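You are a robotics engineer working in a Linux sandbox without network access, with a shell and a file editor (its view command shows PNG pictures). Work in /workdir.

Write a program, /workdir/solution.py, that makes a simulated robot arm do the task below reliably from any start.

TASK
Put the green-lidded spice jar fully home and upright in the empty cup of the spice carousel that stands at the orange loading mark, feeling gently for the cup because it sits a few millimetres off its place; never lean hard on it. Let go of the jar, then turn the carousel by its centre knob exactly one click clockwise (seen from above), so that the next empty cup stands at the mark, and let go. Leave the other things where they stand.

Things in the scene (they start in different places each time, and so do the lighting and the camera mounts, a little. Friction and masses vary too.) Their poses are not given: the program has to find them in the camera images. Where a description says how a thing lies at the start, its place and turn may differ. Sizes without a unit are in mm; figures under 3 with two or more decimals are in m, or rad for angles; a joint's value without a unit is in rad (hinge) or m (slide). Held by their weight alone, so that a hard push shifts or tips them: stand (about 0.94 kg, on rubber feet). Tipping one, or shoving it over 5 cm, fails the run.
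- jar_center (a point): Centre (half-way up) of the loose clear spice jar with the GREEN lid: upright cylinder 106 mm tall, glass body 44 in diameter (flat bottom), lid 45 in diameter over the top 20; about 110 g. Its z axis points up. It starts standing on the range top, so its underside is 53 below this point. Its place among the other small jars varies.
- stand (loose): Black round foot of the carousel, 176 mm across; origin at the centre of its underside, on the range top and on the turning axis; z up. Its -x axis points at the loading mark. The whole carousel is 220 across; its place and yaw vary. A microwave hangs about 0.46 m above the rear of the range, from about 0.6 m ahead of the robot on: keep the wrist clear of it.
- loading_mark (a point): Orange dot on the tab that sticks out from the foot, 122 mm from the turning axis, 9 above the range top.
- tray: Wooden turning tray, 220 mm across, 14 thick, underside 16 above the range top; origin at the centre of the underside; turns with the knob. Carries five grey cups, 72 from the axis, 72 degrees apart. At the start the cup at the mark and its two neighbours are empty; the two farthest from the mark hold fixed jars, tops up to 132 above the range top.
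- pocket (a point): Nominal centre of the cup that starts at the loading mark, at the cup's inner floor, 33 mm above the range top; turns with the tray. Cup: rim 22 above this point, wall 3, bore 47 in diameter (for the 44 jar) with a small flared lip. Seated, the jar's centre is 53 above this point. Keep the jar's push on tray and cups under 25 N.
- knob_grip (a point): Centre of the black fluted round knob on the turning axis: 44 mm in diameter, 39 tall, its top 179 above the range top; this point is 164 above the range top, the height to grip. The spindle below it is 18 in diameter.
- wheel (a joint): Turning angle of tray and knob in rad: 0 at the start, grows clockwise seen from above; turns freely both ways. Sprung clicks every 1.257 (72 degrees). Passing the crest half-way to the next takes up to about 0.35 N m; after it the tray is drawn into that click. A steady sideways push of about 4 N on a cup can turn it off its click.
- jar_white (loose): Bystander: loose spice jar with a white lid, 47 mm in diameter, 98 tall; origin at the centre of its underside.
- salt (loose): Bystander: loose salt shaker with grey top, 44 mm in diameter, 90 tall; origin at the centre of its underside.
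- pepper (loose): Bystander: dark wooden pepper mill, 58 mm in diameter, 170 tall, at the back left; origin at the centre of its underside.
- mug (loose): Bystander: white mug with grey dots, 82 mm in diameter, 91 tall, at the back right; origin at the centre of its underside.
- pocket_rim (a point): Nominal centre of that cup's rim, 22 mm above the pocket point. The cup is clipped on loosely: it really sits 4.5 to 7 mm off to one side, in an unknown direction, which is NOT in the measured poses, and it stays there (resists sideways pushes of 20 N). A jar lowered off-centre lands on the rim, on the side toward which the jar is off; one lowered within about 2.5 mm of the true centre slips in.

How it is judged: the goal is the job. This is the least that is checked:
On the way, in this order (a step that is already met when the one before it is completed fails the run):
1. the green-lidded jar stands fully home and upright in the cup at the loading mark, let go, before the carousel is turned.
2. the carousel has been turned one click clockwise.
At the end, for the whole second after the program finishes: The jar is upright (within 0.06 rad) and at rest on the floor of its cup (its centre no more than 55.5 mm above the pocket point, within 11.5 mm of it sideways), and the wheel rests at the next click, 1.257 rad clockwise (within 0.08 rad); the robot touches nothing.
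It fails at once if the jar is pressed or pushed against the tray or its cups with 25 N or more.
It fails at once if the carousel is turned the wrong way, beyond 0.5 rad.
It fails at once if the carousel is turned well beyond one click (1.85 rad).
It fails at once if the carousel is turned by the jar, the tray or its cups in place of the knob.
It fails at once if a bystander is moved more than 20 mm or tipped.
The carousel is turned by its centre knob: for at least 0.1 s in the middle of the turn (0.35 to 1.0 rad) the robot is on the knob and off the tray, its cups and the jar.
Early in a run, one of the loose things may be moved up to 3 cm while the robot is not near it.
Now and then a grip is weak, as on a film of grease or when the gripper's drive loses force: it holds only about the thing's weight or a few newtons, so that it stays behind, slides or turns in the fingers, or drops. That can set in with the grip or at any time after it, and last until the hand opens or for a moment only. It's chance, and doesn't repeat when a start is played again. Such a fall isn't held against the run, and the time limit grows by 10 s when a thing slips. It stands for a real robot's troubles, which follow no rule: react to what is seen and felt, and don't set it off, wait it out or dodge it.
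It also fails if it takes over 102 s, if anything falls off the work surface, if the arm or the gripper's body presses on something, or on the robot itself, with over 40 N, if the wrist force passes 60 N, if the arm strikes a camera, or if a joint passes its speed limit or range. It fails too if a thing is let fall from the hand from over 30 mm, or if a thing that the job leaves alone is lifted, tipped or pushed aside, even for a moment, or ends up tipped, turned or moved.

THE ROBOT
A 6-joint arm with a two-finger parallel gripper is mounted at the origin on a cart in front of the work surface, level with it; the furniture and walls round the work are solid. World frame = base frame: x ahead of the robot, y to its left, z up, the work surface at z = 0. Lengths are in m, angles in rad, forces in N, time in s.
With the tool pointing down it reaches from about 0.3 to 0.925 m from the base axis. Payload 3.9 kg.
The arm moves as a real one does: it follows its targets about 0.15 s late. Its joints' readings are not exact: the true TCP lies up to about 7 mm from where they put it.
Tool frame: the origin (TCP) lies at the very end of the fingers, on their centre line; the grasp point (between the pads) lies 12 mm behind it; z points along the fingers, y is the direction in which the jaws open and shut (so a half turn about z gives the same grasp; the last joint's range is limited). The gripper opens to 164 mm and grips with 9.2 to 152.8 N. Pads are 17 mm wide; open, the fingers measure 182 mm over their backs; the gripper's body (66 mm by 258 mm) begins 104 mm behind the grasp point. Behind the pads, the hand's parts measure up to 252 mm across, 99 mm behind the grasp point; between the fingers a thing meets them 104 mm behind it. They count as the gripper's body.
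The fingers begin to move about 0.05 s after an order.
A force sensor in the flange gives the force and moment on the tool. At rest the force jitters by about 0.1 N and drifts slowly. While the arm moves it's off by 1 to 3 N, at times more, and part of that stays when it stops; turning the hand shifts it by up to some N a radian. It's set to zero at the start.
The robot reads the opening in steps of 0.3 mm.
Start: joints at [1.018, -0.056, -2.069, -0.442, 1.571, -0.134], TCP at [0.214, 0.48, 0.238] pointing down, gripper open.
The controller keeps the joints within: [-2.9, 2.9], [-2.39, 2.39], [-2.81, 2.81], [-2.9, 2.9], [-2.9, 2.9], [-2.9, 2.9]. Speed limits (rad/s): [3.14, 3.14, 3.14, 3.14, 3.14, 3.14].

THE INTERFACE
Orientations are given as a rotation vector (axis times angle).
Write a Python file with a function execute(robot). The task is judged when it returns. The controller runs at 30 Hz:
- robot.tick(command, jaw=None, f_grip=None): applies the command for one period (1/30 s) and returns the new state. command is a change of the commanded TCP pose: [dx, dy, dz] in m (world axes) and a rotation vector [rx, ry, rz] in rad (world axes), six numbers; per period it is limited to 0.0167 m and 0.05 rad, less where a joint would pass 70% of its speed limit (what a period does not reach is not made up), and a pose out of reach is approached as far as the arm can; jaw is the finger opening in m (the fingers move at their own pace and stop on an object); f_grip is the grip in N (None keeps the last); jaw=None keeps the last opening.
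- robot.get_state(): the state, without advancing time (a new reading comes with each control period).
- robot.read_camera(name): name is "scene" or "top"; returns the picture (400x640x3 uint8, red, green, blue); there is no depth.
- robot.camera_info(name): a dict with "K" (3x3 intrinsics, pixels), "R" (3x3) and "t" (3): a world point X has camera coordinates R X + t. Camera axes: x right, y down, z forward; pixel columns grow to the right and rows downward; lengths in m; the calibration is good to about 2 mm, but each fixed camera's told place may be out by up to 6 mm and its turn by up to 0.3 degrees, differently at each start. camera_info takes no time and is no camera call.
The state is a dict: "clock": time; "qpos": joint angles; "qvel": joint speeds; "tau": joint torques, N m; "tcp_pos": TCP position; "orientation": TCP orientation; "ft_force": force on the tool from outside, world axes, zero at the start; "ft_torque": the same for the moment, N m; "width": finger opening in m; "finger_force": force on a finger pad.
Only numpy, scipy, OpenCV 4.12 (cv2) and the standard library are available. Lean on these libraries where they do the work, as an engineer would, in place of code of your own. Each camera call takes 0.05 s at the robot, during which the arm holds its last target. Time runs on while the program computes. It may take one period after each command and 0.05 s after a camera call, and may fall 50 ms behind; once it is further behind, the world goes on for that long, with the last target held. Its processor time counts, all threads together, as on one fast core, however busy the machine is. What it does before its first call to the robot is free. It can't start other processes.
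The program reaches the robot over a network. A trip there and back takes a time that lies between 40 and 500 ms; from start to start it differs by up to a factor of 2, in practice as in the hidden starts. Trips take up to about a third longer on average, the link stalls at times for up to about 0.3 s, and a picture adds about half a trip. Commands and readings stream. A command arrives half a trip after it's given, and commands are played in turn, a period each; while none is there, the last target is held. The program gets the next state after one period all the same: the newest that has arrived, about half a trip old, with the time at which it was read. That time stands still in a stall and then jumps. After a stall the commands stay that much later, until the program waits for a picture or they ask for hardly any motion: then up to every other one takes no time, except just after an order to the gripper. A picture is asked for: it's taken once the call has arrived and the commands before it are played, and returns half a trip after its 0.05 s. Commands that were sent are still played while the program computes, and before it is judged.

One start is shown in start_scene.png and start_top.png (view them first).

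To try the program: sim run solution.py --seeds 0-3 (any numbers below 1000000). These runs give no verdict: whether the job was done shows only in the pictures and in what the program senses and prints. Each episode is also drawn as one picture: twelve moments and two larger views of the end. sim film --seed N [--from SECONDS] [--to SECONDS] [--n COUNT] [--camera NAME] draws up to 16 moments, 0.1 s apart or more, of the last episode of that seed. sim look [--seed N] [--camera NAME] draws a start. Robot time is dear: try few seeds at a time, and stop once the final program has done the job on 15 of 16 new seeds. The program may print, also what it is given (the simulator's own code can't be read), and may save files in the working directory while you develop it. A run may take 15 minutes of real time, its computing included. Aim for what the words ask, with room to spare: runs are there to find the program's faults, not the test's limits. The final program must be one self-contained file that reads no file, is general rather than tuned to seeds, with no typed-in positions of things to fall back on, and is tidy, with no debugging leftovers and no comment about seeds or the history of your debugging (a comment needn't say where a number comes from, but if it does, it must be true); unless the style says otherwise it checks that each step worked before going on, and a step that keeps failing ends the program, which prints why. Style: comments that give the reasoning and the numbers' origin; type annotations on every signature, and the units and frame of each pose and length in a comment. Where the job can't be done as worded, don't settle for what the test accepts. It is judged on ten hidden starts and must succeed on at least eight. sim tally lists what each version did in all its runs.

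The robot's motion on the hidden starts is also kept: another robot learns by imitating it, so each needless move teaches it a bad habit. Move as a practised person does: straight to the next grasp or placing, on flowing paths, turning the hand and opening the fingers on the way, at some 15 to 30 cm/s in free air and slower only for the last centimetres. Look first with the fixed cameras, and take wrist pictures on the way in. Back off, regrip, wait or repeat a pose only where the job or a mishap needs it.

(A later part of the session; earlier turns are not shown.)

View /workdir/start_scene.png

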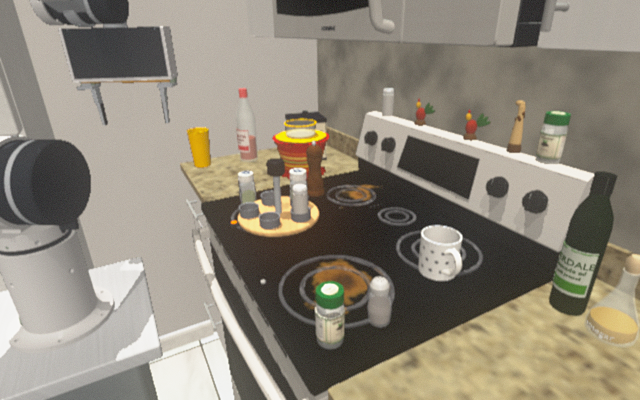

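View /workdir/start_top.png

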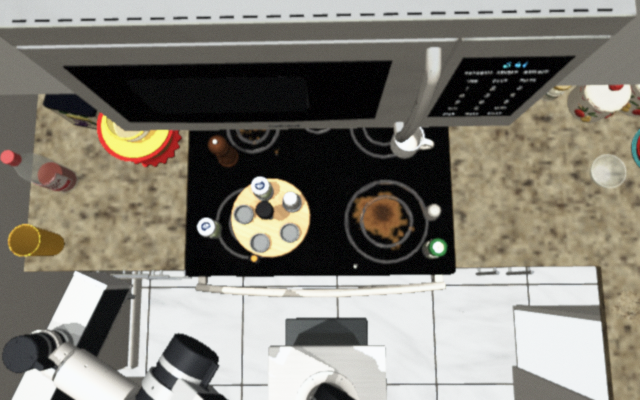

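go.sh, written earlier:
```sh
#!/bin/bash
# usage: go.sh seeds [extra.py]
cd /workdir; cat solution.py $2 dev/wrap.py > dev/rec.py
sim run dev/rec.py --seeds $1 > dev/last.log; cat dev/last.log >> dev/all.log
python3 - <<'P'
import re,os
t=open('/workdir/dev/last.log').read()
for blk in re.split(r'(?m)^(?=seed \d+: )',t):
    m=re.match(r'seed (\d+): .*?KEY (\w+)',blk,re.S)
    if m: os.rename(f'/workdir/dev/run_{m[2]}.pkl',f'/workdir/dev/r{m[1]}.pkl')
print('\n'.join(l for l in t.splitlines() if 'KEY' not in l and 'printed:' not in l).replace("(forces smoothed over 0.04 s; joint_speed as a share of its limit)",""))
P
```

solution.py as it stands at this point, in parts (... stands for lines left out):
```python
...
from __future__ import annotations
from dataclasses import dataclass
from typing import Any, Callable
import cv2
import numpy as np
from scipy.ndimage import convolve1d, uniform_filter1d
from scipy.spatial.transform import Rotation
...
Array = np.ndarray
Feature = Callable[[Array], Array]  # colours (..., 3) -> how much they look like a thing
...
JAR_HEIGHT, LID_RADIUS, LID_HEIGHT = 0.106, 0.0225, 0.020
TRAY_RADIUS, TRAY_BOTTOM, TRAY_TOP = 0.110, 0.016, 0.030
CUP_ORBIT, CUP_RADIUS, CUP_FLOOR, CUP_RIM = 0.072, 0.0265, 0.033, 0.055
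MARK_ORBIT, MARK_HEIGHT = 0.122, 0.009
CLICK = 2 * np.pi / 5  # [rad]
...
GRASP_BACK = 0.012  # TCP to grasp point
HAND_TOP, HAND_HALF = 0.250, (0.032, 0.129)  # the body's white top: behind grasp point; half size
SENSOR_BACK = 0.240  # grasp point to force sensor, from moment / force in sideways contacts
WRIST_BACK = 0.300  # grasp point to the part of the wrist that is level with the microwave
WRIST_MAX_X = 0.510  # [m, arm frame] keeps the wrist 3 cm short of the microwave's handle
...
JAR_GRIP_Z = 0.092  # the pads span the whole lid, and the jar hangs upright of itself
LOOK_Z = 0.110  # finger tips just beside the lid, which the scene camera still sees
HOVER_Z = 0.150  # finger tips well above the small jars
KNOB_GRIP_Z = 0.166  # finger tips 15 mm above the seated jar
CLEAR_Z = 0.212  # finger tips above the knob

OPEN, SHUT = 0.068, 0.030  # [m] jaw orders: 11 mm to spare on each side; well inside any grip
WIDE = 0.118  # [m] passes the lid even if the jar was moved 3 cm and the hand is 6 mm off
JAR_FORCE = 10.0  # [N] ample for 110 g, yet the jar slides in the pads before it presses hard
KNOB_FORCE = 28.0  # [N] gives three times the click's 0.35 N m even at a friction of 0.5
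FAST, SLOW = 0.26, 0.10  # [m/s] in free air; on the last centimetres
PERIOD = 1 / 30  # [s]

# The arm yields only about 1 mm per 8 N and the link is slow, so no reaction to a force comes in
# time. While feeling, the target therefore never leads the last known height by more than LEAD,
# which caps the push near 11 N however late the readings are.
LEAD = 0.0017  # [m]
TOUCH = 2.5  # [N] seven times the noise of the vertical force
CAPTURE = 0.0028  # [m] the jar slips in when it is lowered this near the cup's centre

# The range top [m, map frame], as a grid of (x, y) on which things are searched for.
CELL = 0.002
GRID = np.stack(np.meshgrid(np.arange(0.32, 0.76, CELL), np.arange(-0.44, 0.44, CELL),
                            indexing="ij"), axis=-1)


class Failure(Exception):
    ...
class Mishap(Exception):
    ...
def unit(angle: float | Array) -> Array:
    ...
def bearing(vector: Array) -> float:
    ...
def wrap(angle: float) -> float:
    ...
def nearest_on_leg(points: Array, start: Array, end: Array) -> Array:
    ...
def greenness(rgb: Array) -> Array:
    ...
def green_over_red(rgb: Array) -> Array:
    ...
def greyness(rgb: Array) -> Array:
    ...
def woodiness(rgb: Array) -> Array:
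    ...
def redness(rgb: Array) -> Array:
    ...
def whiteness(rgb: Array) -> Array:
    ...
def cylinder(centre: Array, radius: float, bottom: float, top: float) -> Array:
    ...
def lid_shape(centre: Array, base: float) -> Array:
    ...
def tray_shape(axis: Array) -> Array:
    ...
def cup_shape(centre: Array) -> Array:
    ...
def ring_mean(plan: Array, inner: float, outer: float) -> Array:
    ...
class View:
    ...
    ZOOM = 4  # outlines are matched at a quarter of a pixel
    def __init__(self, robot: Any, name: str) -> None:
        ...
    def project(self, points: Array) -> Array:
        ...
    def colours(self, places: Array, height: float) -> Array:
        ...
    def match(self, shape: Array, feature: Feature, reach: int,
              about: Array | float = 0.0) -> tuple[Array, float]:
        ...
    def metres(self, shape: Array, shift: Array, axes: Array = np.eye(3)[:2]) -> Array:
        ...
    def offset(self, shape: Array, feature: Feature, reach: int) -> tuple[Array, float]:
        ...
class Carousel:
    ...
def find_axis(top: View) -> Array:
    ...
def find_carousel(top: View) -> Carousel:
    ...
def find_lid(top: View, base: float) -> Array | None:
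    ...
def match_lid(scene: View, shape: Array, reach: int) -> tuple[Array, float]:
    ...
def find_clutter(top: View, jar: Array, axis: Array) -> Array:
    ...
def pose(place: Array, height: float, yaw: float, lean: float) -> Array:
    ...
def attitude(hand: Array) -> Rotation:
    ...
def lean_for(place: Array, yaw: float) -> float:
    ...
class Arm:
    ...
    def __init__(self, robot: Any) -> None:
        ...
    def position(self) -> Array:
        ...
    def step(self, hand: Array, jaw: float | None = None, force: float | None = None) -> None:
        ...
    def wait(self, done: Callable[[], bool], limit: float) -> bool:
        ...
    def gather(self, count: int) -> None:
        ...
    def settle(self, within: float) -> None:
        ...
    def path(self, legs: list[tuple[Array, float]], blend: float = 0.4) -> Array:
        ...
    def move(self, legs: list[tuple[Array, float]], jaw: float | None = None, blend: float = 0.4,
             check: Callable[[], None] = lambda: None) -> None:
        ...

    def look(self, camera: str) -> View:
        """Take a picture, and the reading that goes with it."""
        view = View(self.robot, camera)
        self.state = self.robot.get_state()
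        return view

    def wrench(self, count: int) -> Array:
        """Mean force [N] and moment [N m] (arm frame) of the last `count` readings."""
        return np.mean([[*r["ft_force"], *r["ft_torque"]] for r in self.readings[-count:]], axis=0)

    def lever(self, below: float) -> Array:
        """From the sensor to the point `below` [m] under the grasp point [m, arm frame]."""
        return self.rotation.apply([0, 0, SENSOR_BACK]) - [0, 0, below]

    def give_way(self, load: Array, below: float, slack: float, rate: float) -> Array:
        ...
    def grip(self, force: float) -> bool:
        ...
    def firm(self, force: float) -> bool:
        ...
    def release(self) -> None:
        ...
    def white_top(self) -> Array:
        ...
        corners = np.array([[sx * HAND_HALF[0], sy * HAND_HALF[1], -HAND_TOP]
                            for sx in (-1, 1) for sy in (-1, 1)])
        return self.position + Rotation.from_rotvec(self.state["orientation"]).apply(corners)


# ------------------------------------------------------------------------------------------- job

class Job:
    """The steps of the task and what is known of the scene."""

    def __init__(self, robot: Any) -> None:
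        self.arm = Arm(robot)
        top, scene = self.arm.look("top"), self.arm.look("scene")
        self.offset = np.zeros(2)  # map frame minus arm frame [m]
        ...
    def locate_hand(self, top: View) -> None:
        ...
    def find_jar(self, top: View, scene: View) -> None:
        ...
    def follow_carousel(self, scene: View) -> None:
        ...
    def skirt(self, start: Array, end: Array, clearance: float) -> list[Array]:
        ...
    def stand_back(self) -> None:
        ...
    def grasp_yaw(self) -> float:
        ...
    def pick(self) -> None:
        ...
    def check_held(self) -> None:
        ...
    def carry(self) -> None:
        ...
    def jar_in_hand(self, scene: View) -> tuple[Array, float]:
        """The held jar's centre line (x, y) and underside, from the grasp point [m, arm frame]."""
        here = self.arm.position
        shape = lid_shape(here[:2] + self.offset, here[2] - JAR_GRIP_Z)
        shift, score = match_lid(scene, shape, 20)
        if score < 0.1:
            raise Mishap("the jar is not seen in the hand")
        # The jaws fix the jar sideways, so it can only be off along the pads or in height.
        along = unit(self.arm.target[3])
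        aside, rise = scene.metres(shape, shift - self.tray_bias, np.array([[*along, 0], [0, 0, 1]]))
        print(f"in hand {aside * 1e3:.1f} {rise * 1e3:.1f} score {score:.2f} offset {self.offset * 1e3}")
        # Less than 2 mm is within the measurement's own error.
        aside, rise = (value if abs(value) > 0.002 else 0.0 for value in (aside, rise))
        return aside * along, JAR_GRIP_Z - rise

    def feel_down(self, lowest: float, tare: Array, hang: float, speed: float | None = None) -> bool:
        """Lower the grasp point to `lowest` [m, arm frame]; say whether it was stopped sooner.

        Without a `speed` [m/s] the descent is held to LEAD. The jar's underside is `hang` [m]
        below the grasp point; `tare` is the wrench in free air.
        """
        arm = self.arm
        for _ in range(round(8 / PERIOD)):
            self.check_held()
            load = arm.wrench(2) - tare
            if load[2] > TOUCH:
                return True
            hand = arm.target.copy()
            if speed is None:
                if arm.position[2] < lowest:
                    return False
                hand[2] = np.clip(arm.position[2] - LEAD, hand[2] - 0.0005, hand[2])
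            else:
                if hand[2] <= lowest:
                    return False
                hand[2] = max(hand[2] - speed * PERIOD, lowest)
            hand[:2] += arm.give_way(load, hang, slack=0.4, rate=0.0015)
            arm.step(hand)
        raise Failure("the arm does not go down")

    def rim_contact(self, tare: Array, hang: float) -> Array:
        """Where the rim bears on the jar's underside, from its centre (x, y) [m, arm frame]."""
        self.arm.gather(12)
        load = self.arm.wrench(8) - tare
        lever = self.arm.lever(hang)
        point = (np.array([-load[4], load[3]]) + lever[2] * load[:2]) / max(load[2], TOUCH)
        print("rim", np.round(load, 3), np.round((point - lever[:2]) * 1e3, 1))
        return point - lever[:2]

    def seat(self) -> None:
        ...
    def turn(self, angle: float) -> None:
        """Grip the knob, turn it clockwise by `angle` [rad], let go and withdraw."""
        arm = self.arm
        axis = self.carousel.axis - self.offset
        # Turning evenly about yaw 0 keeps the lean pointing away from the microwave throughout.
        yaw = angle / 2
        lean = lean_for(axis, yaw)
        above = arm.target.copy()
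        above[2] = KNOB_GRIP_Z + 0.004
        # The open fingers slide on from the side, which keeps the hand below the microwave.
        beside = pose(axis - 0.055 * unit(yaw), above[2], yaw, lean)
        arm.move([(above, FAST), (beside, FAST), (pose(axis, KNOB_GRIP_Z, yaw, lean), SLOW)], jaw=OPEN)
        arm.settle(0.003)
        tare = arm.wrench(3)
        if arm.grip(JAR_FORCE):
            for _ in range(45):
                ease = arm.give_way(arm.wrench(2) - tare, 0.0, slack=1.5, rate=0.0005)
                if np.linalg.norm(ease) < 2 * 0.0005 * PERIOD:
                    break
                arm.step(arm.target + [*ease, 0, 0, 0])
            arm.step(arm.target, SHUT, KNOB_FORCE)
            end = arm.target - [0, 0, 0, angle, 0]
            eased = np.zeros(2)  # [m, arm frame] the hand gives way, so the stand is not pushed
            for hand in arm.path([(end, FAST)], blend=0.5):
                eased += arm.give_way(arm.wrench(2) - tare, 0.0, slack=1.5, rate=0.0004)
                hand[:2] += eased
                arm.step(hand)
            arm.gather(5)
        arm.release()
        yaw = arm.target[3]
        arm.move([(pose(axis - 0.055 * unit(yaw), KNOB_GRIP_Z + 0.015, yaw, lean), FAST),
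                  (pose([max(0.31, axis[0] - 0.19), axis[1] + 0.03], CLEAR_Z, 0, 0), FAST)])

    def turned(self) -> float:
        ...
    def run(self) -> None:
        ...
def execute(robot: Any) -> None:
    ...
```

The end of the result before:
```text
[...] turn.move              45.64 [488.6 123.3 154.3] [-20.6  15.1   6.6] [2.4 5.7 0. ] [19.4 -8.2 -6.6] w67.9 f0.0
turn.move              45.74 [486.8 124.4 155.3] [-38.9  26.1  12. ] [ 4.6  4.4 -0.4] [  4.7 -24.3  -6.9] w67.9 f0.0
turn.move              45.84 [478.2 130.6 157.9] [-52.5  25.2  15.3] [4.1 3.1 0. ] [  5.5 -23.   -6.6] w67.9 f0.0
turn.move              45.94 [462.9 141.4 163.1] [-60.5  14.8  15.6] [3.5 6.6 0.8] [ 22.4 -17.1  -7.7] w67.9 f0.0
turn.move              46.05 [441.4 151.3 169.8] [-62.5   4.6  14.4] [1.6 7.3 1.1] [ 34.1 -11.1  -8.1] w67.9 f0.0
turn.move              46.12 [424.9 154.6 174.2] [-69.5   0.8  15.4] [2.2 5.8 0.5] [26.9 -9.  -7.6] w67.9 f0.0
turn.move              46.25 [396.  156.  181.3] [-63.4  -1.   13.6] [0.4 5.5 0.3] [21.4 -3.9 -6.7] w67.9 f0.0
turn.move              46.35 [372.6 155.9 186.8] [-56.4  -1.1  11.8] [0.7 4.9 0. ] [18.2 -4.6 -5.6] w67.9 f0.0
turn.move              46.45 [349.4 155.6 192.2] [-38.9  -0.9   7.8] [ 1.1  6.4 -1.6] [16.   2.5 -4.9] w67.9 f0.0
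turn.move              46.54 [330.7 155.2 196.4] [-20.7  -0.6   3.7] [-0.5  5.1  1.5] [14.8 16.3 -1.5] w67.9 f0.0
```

```bash
cd /workdir/dev; python3 - <<'E'
import pickle,numpy as np
np.set_printoptions(precision=2,suppress=True,linewidth=220)
log,pics=pickle.load(open('r4.pkl','rb'))
W=np.array([[*l[3]['ft_force'],*l[3]['ft_torque']] for l in log]);T=np.array([l[3]['tcp_pos'] for l in log]);tags=[l[0] for l in log]
ends=[i for i in range(len(log)-1) if 'rim_contact' in tags[i] and 'rim_contact' not in tags[i+1]]
for k,e in enumerate(ends):
    s=e
    while 'feel_down' in tags[s] or 'rim_contact' in tags[s]: s-=1
    c=s+np.argmax(W[s:e,2]-W[s:s+10,2].mean()>1.5)
    for a,b in((c-12,c-2),):
        d=W[e-8:e+1].mean(0)-W[a:b].mean(0); p=(np.array([-d[4],d[3]])-0.332*d[:2])/d[2]
        print(k*45,c-s,d[:3],d[3:5]*10,p*1e3,round(np.degrees(np.arctan2(p[1],p[0]))%360),'defl',(T[e]-T[c-3])*1e3)
    if k in(1,2,3):
        for i in range(s-6,e+12,3): print('      ',tags[i][:20],W[i:i+3,:3].mean(0),W[i:i+3,3:5].mean(0)*10,T[i]*1e3)
E
```

```text
0 34 [-1.5   0.05  9.25] [1.1 3.7] [13.9  10.25] 36 defl [ 1.06  0.22 -0.78]
45 40 [-0.54  0.43  9.24] [0.84 2.84] [-11.39  -6.5 ] 210 defl [ 1.07  0.27 -0.97]
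       seat.settle.wait [ 0.71  5.21 -1.  ] [ 1.79 -0.1 ] [434.49 160.33 142.47]
       seat.gather.wait [ 1.01  4.65 -1.06] [ 1.61 -0.09] [434.41 160.93 142.8 ]
       seat.gather.wait [ 0.89  4.88 -1.32] [ 1.65 -0.09] [434.49 161.06 143.  ]
       seat.feel_down [ 0.78  4.8  -1.41] [ 1.61 -0.11] [434.5  161.06 143.01]
       seat.feel_down [ 0.85  4.9  -1.32] [ 1.57 -0.13] [434.61 161.08 143.16]
       seat.feel_down [ 0.64  4.51 -1.52] [1.47 0.07] [434.64 161.09 143.16]
       seat.feel_down [ 0.87  4.56 -1.1 ] [ 1.42 -0.21] [435.52 161.28 143.16]
       seat.feel_down [ 0.71  4.82 -0.98] [ 1.51 -0.05] [435.29 161.24 142.51]
       seat.feel_down [ 1.39  5.12 -1.14] [ 1.72 -0.17] [435.02 161.17 142.03]
       seat.feel_down [ 1.42  5.19 -1.05] [ 1.65 -0.3 ] [434.9  161.14 141.75]
       seat.feel_down [ 1.18  4.95 -0.98] [ 1.65 -0.17] [434.79 161.13 141.27]
       seat.feel_down [ 1.01  4.94 -1.19] [ 1.57 -0.11] [434.71 161.11 140.65]
       seat.feel_down [ 0.7   4.95 -0.87] [ 1.51 -0.07] [434.68 161.1  140.26]
       seat.feel_down [ 0.65  5.12 -1.19] [ 1.64 -0.01] [434.68 161.1  139.76]
       seat.feel_down [ 0.61  4.94 -0.98] [1.53 0.05] [434.65 161.1  139.28]
       seat.feel_down [0.78 4.88 0.66] [1.45 0.61] [434.65 161.11 138.86]
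       seat.feel_down [0.23 5.08 3.49] [1.25 1.72] [434.95 161.17 138.56]
       seat.rim_contact.gat [0.29 5.31 6.48] [1.88 2.36] [435.18 161.21 138.4 ]
       seat.rim_contact.gat [0.07 5.41 8.27] [2.49 2.83] [435.53 161.28 138.22]
       seat.rim_contact.gat [0.18 5.53 8.56] [2.6  2.93] [435.67 161.35 138.19]
       seat.rim_contact.gat [0.17 5.52 8.72] [2.51 2.92] [435.71 161.39 138.19]
       seat.move [0.12 5.5  8.75] [2.58 2.94] [435.71 161.39 138.18]
       seat.move [0.19 5.45 8.8 ] [2.49 2.92] [435.73 161.4  138.2 ]
       seat.move [0.95 5.78 8.69] [3.56 1.92] [435.72 161.4  138.2 ]
90 35 [-0.79 -0.22  8.67] [0.26 2.06] [ 6.6  11.41] 60 defl [ 1.08  0.19 -0.99]
       seat.settle.wait [ 0.89  4.71 -1.76] [ 1.54 -0.12] [431.11 163.04 143.49]
       seat.gather.wait [ 0.97  4.89 -1.66] [ 1.53 -0.19] [430.7  163.07 143.38]
       seat.gather.wait [ 1.09  4.74 -1.64] [ 1.62 -0.1 ] [430.56 163.04 143.32]
       seat.feel_down [ 0.81  4.69 -1.66] [ 1.55 -0.18] [430.48 162.98 143.26]
       seat.feel_down [ 1.13  4.88 -1.18] [ 1.52 -0.24] [430.42 162.94 143.23]
       seat.feel_down [ 0.98  4.91 -1.88] [ 1.48 -0.15] [430.19 162.88 142.77]
       seat.feel_down [ 1.16  5.08 -1.63] [ 1.6  -0.24] [430.26 162.88 142.3 ]
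       seat.feel_down [ 1.36  4.81 -1.63] [ 1.65 -0.26] [430.34 162.9  141.9 ]
       seat.feel_down [ 0.88  5.09 -1.42] [ 1.59 -0.22] [430.37 162.9  141.43]
       seat.feel_down [ 0.96  5.11 -1.22] [ 1.66 -0.23] [430.36 162.89 140.93]
       seat.feel_down [ 1.25  5.68 -1.14] [ 1.71 -0.25] [430.38 162.91 140.49]
       seat.feel_down [ 1.15  5.27 -1.2 ] [ 1.76 -0.19] [430.39 162.9  140.04]
       seat.feel_down [ 0.82  5.63 -1.13] [ 1.76 -0.09] [430.38 162.9  139.46]
       seat.feel_down [ 0.77  5.61 -0.45] [1.9 0. ] [430.38 162.9  139.03]
       seat.feel_down [0.67 5.39 1.71] [1.1  0.81] [430.51 162.93 138.62]
       seat.rim_contact.gat [0.52 5.34 4.31] [1.5  1.44] [430.81 162.95 138.45]
       seat.rim_contact.gat [0.43 5.3  7.29] [1.79 1.78] [431.15 163.01 138.24]
       seat.rim_contact.gat [0.15 5.22 8.  ] [2.18 1.97] [431.4  163.07 138.21]
       seat.rim_contact.gat [0.18 5.33 8.06] [2.23 2.07] [431.46 163.09 138.18]
       seat.move [0.23 5.33 8.17] [2.27 2.07] [431.48 163.09 138.18]
       seat.move [0.03 5.28 8.27] [2.23 2.09] [431.48 163.1  138.18]
       seat.move [0.36 5.32 8.21] [2.49 1.79] [431.48 163.09 138.17]
       seat.move [0.78 5.7  4.95] [ 4.54 -0.48] [431.13 163.02 138.21]
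135 36 [-0.35 -1.16  7.84] [-1.52  0.25] [11.58 29.77] 69 defl [ 1.04  0.23 -0.81]
       seat.settle.wait [ 0.58  5.38 -1.19] [1.66 0.06] [426.59 161.7  143.37]
       seat.gather.wait [ 0.38  5.21 -1.18] [1.64 0.  ] [426.34 161.45 143.33]
       seat.gather.wait [ 0.81  5.36 -1.19] [ 1.7  -0.11] [426.24 161.31 143.27]
       seat.feel_down [ 0.69  5.6  -1.2 ] [ 1.72 -0.09] [426.23 161.2  143.26]
       seat.feel_down [ 0.78  5.54 -0.76] [ 1.84 -0.14] [426.18 161.14 143.23]
       seat.feel_down [ 0.78  5.41 -0.68] [ 1.69 -0.1 ] [425.93 161.07 142.73]
       seat.feel_down [ 1.03  5.71 -0.67] [ 1.76 -0.1 ] [426.03 161.09 142.23]
       seat.feel_down [ 0.87  5.43 -0.4 ] [ 1.75 -0.11] [426.11 161.09 141.92]
       seat.feel_down [ 1.31  5.85 -0.52] [ 1.84 -0.2 ] [426.14 161.1  141.41]
       seat.feel_down [ 1.53  5.38 -0.92] [ 1.74 -0.2 ] [426.12 161.1  140.86]
       seat.feel_down [ 1.72  5.84 -0.73] [ 1.76 -0.24] [426.14 161.08 140.42]
       seat.feel_down [ 1.6   5.79 -0.86] [ 1.84 -0.26] [426.16 161.09 139.92]
       seat.feel_down [ 1.4   5.78 -0.81] [ 1.85 -0.23] [426.15 161.1  139.48]
       seat.feel_down [ 1.17  5.72 -0.38] [ 1.8  -0.19] [426.15 161.09 138.93]
       seat.feel_down [1.08 5.07 1.66] [0.51 0.06] [426.32 161.14 138.6 ]
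       seat.rim_contact.gat [1.16 4.97 4.6 ] [0.43 0.02] [426.63 161.19 138.39]
       seat.rim_contact.gat [0.95 4.75 6.73] [ 0.23 -0.02] [426.9  161.26 138.23]
       seat.rim_contact.gat [1.41 4.37 7.42] [0.32 0.04] [427.13 161.29 138.13]
       seat.rim_contact.gat [1.3  4.7  7.71] [0.28 0.02] [427.18 161.31 138.1 ]
       seat.move [1.21 4.4  7.92] [0.29 0.11] [427.2  161.31 138.11]
       seat.move [1.34 4.32 7.81] [0.3  0.15] [427.21 161.3  138.12]
       seat.move [1.59 4.63 7.79] [ 0.38 -0.09] [427.2  161.31 138.1 ]
       seat.move [1.9  5.16 4.54] [ 2.77 -1.77] [426.95 161.26 138.13]
180 37 [ 0.53 -1.17  8.07] [-2.4  -1.12] [-8.07 18.42] 114 defl [ 1.04  0.15 -0.86]
225 42 [ 1.01 -0.22  0.7 ] [ 0.76 -3.56] [ 31.36 217.02] 82 defl [ 0.04 -0.03 -3.17]
270 47 [-0.81  0.45  1.83] [3.75 2.07] [ 34.53 123.14] 74 defl [-0.04  0.06 -1.95]
315 40 [-1.34  0.13  5.85] [0.28 2.64] [31.13 -2.75] 355 defl [ 0.54  0.2  -1.3 ]
```

```bash
cd /workdir; python3 - <<'E'
t=open('solution.py').read()
def rep(a,b,n=1):
    global t
    assert t.count(a)==n,(a,t.count(a)); t=t.replace(a,b)
rep("JAR_FORCE = 10.0","JAR_FORCE = 9.2")
rep("KNOB_FORCE = 28.0","KNOB_FORCE = 22.0")
i=t.index('        print(f"in hand');j=t.index('    def feel_down')
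t=t[:i]+'''        print(f"in hand {aside * 1e3:.1f} {rise * 1e3:.1f} score {score:.2f}")
        return aside * along, JAR_GRIP_Z - rise

'''+t[j:]
i=t.index('    def rim_contact');j=t.index('    def turn(')
t=t[:i]+'''    def lower(self, hang: float) -> bool:
        """Lower the jar, its underside `hang` [m] below the grasp point; say whether it touched.

        It creeps only past the rim and on to the floor, which may be 3 mm from where expected.
        """
        self.arm.settle(0.003)
        tare = self.arm.wrench(4)
        return (self.feel_down(CUP_RIM + hang - 0.003, tare, hang)
                or self.feel_down(CUP_FLOOR + hang + 0.003, tare, hang, speed=0.035)
                or self.feel_down(CUP_FLOOR + hang - 0.005, tare, hang))

    def rim_contact(self, hang: float) -> Array:
        """Where the rim bears on the jar's underside, from its centre (x, y) [m, arm frame]."""
        arm = self.arm
        free = arm.wrench(10, skip=4)  # just before the touch, for the sensor's error wanders
        arm.gather(14)
        load = arm.wrench(10) - free
        lever = arm.lever(hang)
        point = (np.array([-load[4], load[3]]) + lever[2] * load[:2]) / max(load[2], TOUCH)
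        print("rim", np.round(load, 3), np.round((point - lever[:2]) * 1e3, 1))
        return point - lever[:2]

    def seat(self) -> None:
        """Feel for the cup, lower the jar to its floor and let go."""
        arm = self.arm
        arm.settle(0.003)
        self.locate_hand(arm.look("top"))
        scene = arm.look("scene")
        self.follow_carousel(scene)
        aside, hang = self.jar_in_hand(scene)
        yaw, lean = arm.target[3:]
        search = CupSearch(self.carousel.cup - self.offset - aside)
        first = search.aim
        arm.move([(pose(search.aim, CUP_RIM + hang + 0.012, yaw, lean), SLOW),
                  (pose(search.aim, CUP_RIM + hang + 0.002, yaw, lean), SLOW / 2)],
                 blend=0.3, check=self.check_held)
        for _ in range(10):
            touched = self.lower(hang)
            on_rim = touched and arm.position[2] - hang > CUP_RIM - 0.006
            contact = self.rim_contact(hang) if on_rim else np.zeros(2)
            print("stop", touched, round((arm.position[2] - hang - CUP_FLOOR) * 1e3, 1), np.round((arm.target[:2] - first) * 1e3, 1))
            arm.step(pose(arm.target, arm.position[2], yaw, lean))  # take the weight off
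            # The jar may have slid in the fingers, so only the picture tells how deep it is.
            hang = self.jar_in_hand(arm.look("scene"))[1]
            if arm.position[2] - hang < CUP_FLOOR + 0.005:
                arm.release()
                return
            if not touched:  # the fingers slid down the jar: take a fresh grip where it stands
                arm.release()
                if not arm.grip(JAR_FORCE):
                    raise Mishap("the jar slipped on the rim")
            if on_rim:
                hang = arm.position[2] - CUP_RIM
            search.missed(arm.target[:2], contact)
            clear = CUP_RIM + hang + 0.003
            arm.move([(pose(arm.target, clear, yaw, lean), 0.03),
                      (pose(search.aim, clear, yaw, lean), 0.03)], blend=0.2, check=self.check_held)
            arm.gather(6)
        raise Failure("the jar does not go into the cup")

'''+t[j:]
rep('''class Job:''','''class CupSearch:
    """A belief over where the hand must be for the jar to slip into the cup."""

    STEP = 0.0005  # [m]
    CAPTURE = 0.003  # [m] the flared lip guides the jar in from this far off

    def __init__(self, seen: Array) -> None:
        """Start from the cameras' estimate `seen` (x, y) [m, arm frame], good to a few mm."""
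        away = np.stack(np.mgrid[-24:25, -24:25], axis=-1) * self.STEP
        self.spots = seen + away
        self.belief = (1 + np.sum(away ** 2, axis=-1) / 0.005 ** 2) ** -2.0
        self.aim = seen  # (x, y) to try next [m, arm frame]

    def missed(self, tried: Array, contact: Array) -> None:
        """At `tried` [m, arm frame] the rim bore on the jar at `contact` [m] from its centre."""
        off = tried - self.spots
        distance = np.linalg.norm(off, axis=-1) + 1e-9
        # The rim bears about 15 mm out on the side to which the jar is off, and the sensor's
        # noise blurs that point by some 12 mm: a hint, so it is given a bounded weight.
        self.belief *= np.exp(np.clip(off @ contact / distance * 0.015 / 0.012 ** 2, -1.5, 1.5))
        self.belief[distance < self.CAPTURE] *= 0.03
        size = 2 * round(self.CAPTURE / self.STEP) + 1
        disc = cv2.getStructuringElement(cv2.MORPH_ELLIPSE, (size, size)).astype(float)
        chance = cv2.filter2D(self.belief, -1, disc)
        self.aim = self.spots[np.unravel_index(chance.argmax(), chance.shape)]


class Job:''')
rep("CAPTURE = 0.0028  # [m] the jar slips in when it is lowered this near the cup's centre\n","")
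rep('''    def wrench(self, count: int) -> Array:
        """Mean force [N] and moment [N m] (arm frame) of the last `count` readings."""
        return np.mean([[*r["ft_force"], *r["ft_torque"]] for r in self.readings[-count:]], axis=0)
''','''    def wrench(self, count: int, skip: int = 0) -> Array:
        """Mean force [N] and moment [N m] (arm frame) of `count` readings, but the last `skip`."""
        chosen = self.readings[-(count + skip):][:count]
        return np.mean([[*each["ft_force"], *each["ft_torque"]] for each in chosen], axis=0)
''')
rep('''            arm.gather(5)
''','''            arm.gather(5)
            print("knob", np.round((arm.target[:2] - axis - eased) * 1e3, 1), np.round(eased * 1e3, 1), np.round(arm.wrench(2) - tare, 1))
''')
open('solution.py','w').write(t)
E
cat > dev/ev.py <<'E'
import sys,pickle,numpy as np,itertools
for s in sys.argv[1:]:
    try: log,pics=pickle.load(open(f'/workdir/dev/r{s}.pkl','rb'))
    except: continue
    out=[];seen=[]
    for k,g in itertools.groupby(log,lambda l:l[0].split('.')[0]):
        g=list(g);F=np.array([l[3]['ft_force'] for l in g]);ff=[(l[3]['clock'],l[3]['finger_force'],l[3]['width']) for l in g]
        weak=[x for x in ff if 0.5<x[1]<7 and 0.04<x[2]<0.046]
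        out.append('%s@%.1f%s%s'%(k,g[0][3]['clock'],' Fz%.0f'%(F[:,2].max()-F[0,2]) if k=='seat' else '',' WEAK(%.1f-%.1f f%.1f)'%(weak[0][0],weak[-1][0],np.median([w[1] for w in weak])) if len(weak)>2 else ''))
    print(s,' '.join(out))
E
dev/go.sh 5-12; python3 dev/ev.py {5..12}
```

```text
seed 5: ran (19.24 s, 0.1 s of it while the program computed)
  peaks : {'wrist_N': 15.31, 'joint_speed': 0.41}
    hand [ 1.6 -1.3] 0.24
    hand [ 1.7 -0.4] 0.34
    lid [0.5 0.2] 0.33
    hand [1.  0.5] 0.41
    in hand 0.7 -2.2 score 0.33
    stop True -1.7 [ 0.6 -0.3]
    in hand 2.0 -2.4 score 0.35
    knob [-2.4  0.5] [ 1.  -0.7] [ 1.2 -6.4  0.7 -1.6  0.6 -0.3]
    Done: the jar is seated and the carousel is turned by 1.26 rad.
seed 6: ran (21.88 s, 0.11 s of it while the program computed)
  peaks : {'wrist_N': 20.49, 'joint_speed': 0.41}
    hand [-1.  -1.7] 0.27
    hand [ 3.3 -1.9] 0.33
    lid [-0.1  0.1] 0.64
    hand [ 1.3 -0.9] 0.37
    in hand 1.2 -1.9 score 0.34
    stop True -1.6 [ 0.  -0.1]
    in hand 2.0 -1.8 score 0.40
    knob [-0.4  2.1] [-0.9 -1.8] [-13.3 -12.5  10.   -2.6   3.8  -0.1]
    Done: the jar is seated and the carousel is turned by 1.26 rad.
seed 7: ran (29.13 s, 0.11 s of it while the program computed)
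  peaks : {'wrist_N': 30.32, 'joint_speed': 0.4}
    hand [-1.  -1.1] 0.21
    hand [3.2 0.8] 0.35
    The carousel has been moved by 26 mm.
    lid [-0.1  0.2] 0.79
    hand [1.2 0.1] 0.39
    in hand -0.3 -1.5 score 0.28
    rim [-0.904  0.374  7.264  0.131  0.212  0.016] [12.3  0.8]
    stop True 19.8 [0. 0.]
    in hand 0.1 -2.1 score 0.27
    rim [ 0.073  0.481  8.392 -0.075 -0.072  0.012] [  5.7 -27.9]
    stop True 22.3 [-4.5  0. ]
    in hand 0.2 -1.4 score 0.26
    rim [-0.023 -0.752  8.938 -0.095  0.129 -0.022] [-13.6  17.2]
    stop True 22.2 [-3.   4.5]
    in hand 0.3 -1.9 score 0.26
    rim [-0.997 -0.584  8.998  0.01   0.346 -0.022] [-1.7 22.6]
    stop True 22.0 [2.5 4.5]
    in hand 0.2 -1.8 score 0.26
    stop True 0.8 [-2.2 -4.4]
    in hand 0.4 -1.7 score 0.26
    knob [-1.9  0.2] [ 1.2 -2.1] [-17.6 -19.3  18.9  -5.3   4.7  -0.3]
    Done: the jar is seated and the carousel is turned by 1.27 rad.
seed 8: ran (22.22 s, 0.16 s of it while the program computed)
  peaks : {'wrist_N': 23.13, 'joint_speed': 0.35}
    hand [ 0.7 -1.2] 0.23
    hand [ 1.4 -1.9] 0.32
    The jar has been moved by 18 mm.
    lid [ 8.4 -4. ] 0.38
    hand [ 1.4 -1.4] 0.4
    in hand -0.0 -1.4 score 0.31
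    stop True -1.1 [ 0.4 -0.1]
    in hand 0.2 -1.3 score 0.31
    knob [-1.7 -0.3] [ 0.8 -1. ] [-14.   -2.   11.5  -3.1   4.4  -0. ]
    Done: the jar is seated and the carousel is turned by 1.26 rad.
seed 9: ran (19.4 s, 0.1 s of it while the program computed)
  peaks : {'wrist_N': 18.98, 'joint_speed': 0.38}
    hand [7.8 2.8] 0.27
    hand [8.7 2.7] 0.35
    The jar has been moved by 24 mm.
    lid [-10.8  -4.1] 0.52
    hand [7.9 2.5] 0.41
    in hand -0.9 -1.1 score 0.36
    stop True -1.0 [-0.3  0.2]
    in hand -0.8 -0.5 score 0.47
    knob [-0.1  2.4] [-0.7 -1.9] [-11.8  -8.1   3.8  -2.1   2.1  -0.3]
    Done: the jar is seated and the carousel is turned by 1.25 rad.
seed 10: ran (19.45 s, 0.11 s of it while the program computed)
  peaks : {'wrist_N': 14.05, 'joint_speed': 0.41}
    hand [1.1 0.7] 0.16
    hand [2.7 1.9] 0.31
    lid [0.3 0.1] 0.26
    hand [1.4 1.9] 0.34
    The carousel has been moved by 18 mm.
    in hand 0.7 -1.3 score 0.30
    stop True -1.0 [-0.   0.2]
    in hand 1.0 -0.4 score 0.38
    knob [-2.1  0.7] [ 1.7 -2. ] [ 0.4 -4.6  0.1 -1.8  1.2 -0.2]
    Done: the jar is seated and the carousel is turned by 1.28 rad.
seed 11: ran (19.62 s, 0.11 s of it while the program computed)
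  peaks : {'wrist_N': 21.97, 'joint_speed': 0.41}
    hand [-6.2 -1.6] 0.18
    hand [-4.6 -0.4] 0.26
    The jar has been moved by 20 mm.
    lid [7.3 4.5] 0.62
    hand [-5.6 -0.8] 0.33
    in hand 0.2 -1.1 score 0.43
    stop True -0.7 [ 0.  -0.7]
    in hand 1.1 -1.2 score 0.53
    knob [-1.8  0.2] [ 1.  -1.3] [-14.9  -5.3   9.8  -2.5   4.3  -0. ]
    Done: the jar is seated and the carousel is turned by 1.28 rad.
seed 12: ran (85.59 s, 0.17 s of it while the program computed)
  peaks : {'wrist_N': 9.78, 'joint_speed': 0.32}
    hand [1.1 3.2] 0.25
    hand [0.1 4.6] 0.33
    The jar has been moved by 23 mm.
    lid [ 9.4 -6.9] 0.43
    hand [1.  3.6] 0.43
    in hand -1.3 -1.4 score 0.27
    stop True -0.9 [-0.7 -1.2]
    Looking again: the jar is not seen in the hand.
    hand [1.7 3.8] 0.41
    lid [ 0.7 -0.3] 0.12
    hand [1.  3.8] 0.43
    in hand -3.4 33.2 score 0.31
    rim [-1.226  1.083 -0.021  0.043  0.377  0.004] [  -4.2 -112.1]
    stop True 17.9 [-0.2  0. ]
    in hand -2.6 32.6 score 0.11
    rim [-0.626  1.218  3.191  0.163  0.392 -0.009] [-65.  -61.4]
    stop True 23.5 [3.  3.4]
    in hand -2.2 32.8 score 0.12
    rim [-0.753  0.854  8.352  0.125  0.183  0.021] [  4.7 -15.4]
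    stop True 24.1 [7.5 3.5]
    in hand -1.9 33.1 score 0.13
    rim [-1.194e+00 -2.200e-02  9.913e+00  2.270e-01  2.630e-01  9.000e-03] [ 9.4 23.6]
    stop True 21.8 [2.5 8.5]
    in hand -2.6 33.0 score 0.13
    rim [-1.641  0.503  8.999  0.239  0.235  0.029] [28.3  9.9]
    stop True 22.0 [-1.5  6.5]
    in hand -1.7 33.1 score 0.13
    rim [ 0.242 -0.93   7.222 -0.05  -0.075 -0.008] [ 0.4 31.5]
    stop True 21.7 [-4.5  3.5]
    in hand -1.9 32.2 score 0.11
    rim [ 5.300e-01 -9.810e-01  7.197e+00 -7.600e-02 -1.850e-01 -7.000e-03] [ 3.8 30. ]
    stop True 21.7 [-6.   1.5]
    in hand -1.1 33.3 score 0.13
    stop True 1.0 [-3.5 -2.7]
    Looking again: the jar is not seen in the hand.
    hand [1.7 3.8] 0.41
    lid [ 0.5 -0.3] 0.13
    hand [1.  3.8] 0.43
    in hand -3.4 33.1 score 0.32
    rim [-1.945  0.237  2.281  0.055  0.554  0.003] [11.  -6.3]
    stop True 19.0 [-0. -0.]
    in hand -2.9 32.1 score 0.11
    stop True 3.3 [-3.3  0.4]
    Looking again: the jar is not seen in the hand.
    hand [1.8 3.9] 0.4
    lid [ 0.3 -0.2] 0.13
    hand [1.  3.9] 0.43
    in hand -3.3 33.1 score 0.31
    rim [-1.221e+00  5.210e-01  7.667e+00  1.970e-01  3.610e-01  3.000e-03] [0.5 5.3]
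    stop True 20.6 [0. 0.]
    in hand -3.1 32.0 score 0.13
    rim [-1.607 -0.042  9.855  0.044  0.506 -0.042] [-2.8  5.7]
    stop True 21.9 [-0.5 -4. ]
    in hand -2.7 32.0 score 0.12
    rim [-1.6420e+00  3.0100e-01  1.0252e+01  1.4900e-01  4.7700e-01 -8.0000e-03] [1.1 5.8]
    stop True 22.3 [ 4.5 -3.5]
    in hand -2.6 32.2 score 0.12
    rim [-1.618 -0.759 10.312 -0.191  0.576 -0.04 ] [-9.2  3.4]
    stop True 22.0 [ 1.5 -8.5]
    in hand -2.8 31.9 score 0.10
    rim [-1.494 -0.786  9.601 -0.125  0.585 -0.035] [-14.6  11.4]
    stop True 22.1 [ 6.5 -9. ]
    in hand -2.4 32.1 score 0.11
    rim [-0.514 -0.382 10.211 -0.208  0.38  -0.028] [-22.2  -9.2]
    stop True 22.1 [ 12. -12.]
    in hand -2.5 32.5 score 0.12
    rim [-1.249e+00  1.290e-01  9.120e+00 -6.700e-02  3.770e-01  4.000e-03] [ -0.6 -11.6]
    stop True 21.9 [12.  -6.5]
    in hand -2.4 32.1 score 0.12
    rim [-1.026 -0.354  8.331  0.07   0.177  0.013] [15.5 21.1]
    stop True 22.0 [11.5 -1.5]
    in hand -2.4 32.3 score 0.14
    rim [-1.532e+00  2.020e-01  9.498e+00  2.010e-01  4.050e-01  3.000e-03] [ 5.5 14.8]
    stop True 21.8 [ 8.  -3.5]
    in hand -2.3 32.0 score 0.12
    rim [-2.01  -0.182  9.805 -0.222  0.402  0.01 ] [ 20.1 -17.1]
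    stop True 22.1 [  9. -12.]
    in hand -2.4 32.3 score 0.12
    Stopped: the jar does not go into the cup.
seed 5 drawn, picture: /workdir/pics/film_31_5.png
seed 6 drawn, picture: /workdir/pics/film_31_6.png
seed 7 drawn, picture: /workdir/pics/film_31_7.png
seed 8 drawn, picture: /workdir/pics/film_31_8.png
seed 9 drawn, picture: /workdir/pics/film_31_9.png
seed 10 drawn, picture: /workdir/pics/film_31_10.png
seed 11 drawn, picture: /workdir/pics/film_31_11.png
seed 12 drawn, picture: /workdir/pics/film_31_12.png
8 run
5 pick@0.7 carry@4.1 seat@5.6 Fz9 turn@11.2 turned@17.6
6 pick@0.5 carry@5.7 seat@7.6 Fz10 turn@12.9 turned@20.1
7 pick@0.4 carry@5.6 seat@8.1 Fz10 turn@21.5
8 pick@0.6 carry@6.2 seat@8.5 Fz9 turn@14.1 turned@20.3
9 pick@0.4 carry@5.4 seat@6.7 Fz9 turn@11.1
10 pick@0.5 carry@4.1 seat@5.9 Fz9 turn@11.4 turned@17.8
11 pick@0.4 carry@5.5 seat@7.5 Fz8 turn@11.8
12 pick@0.5 carry@6.3 seat@8.7 Fz4 release@13.5 stand_back@13.8 pick@15.4 carry@18.2 seat@19.1 Fz9 release@40.1 stand_back@40.3 pick@42.1 carry@45.0 seat@45.8 Fz3 release@52.9 stand_back@53.1 pick@55.0 carry@57.8 seat@58.6 Fz8
```

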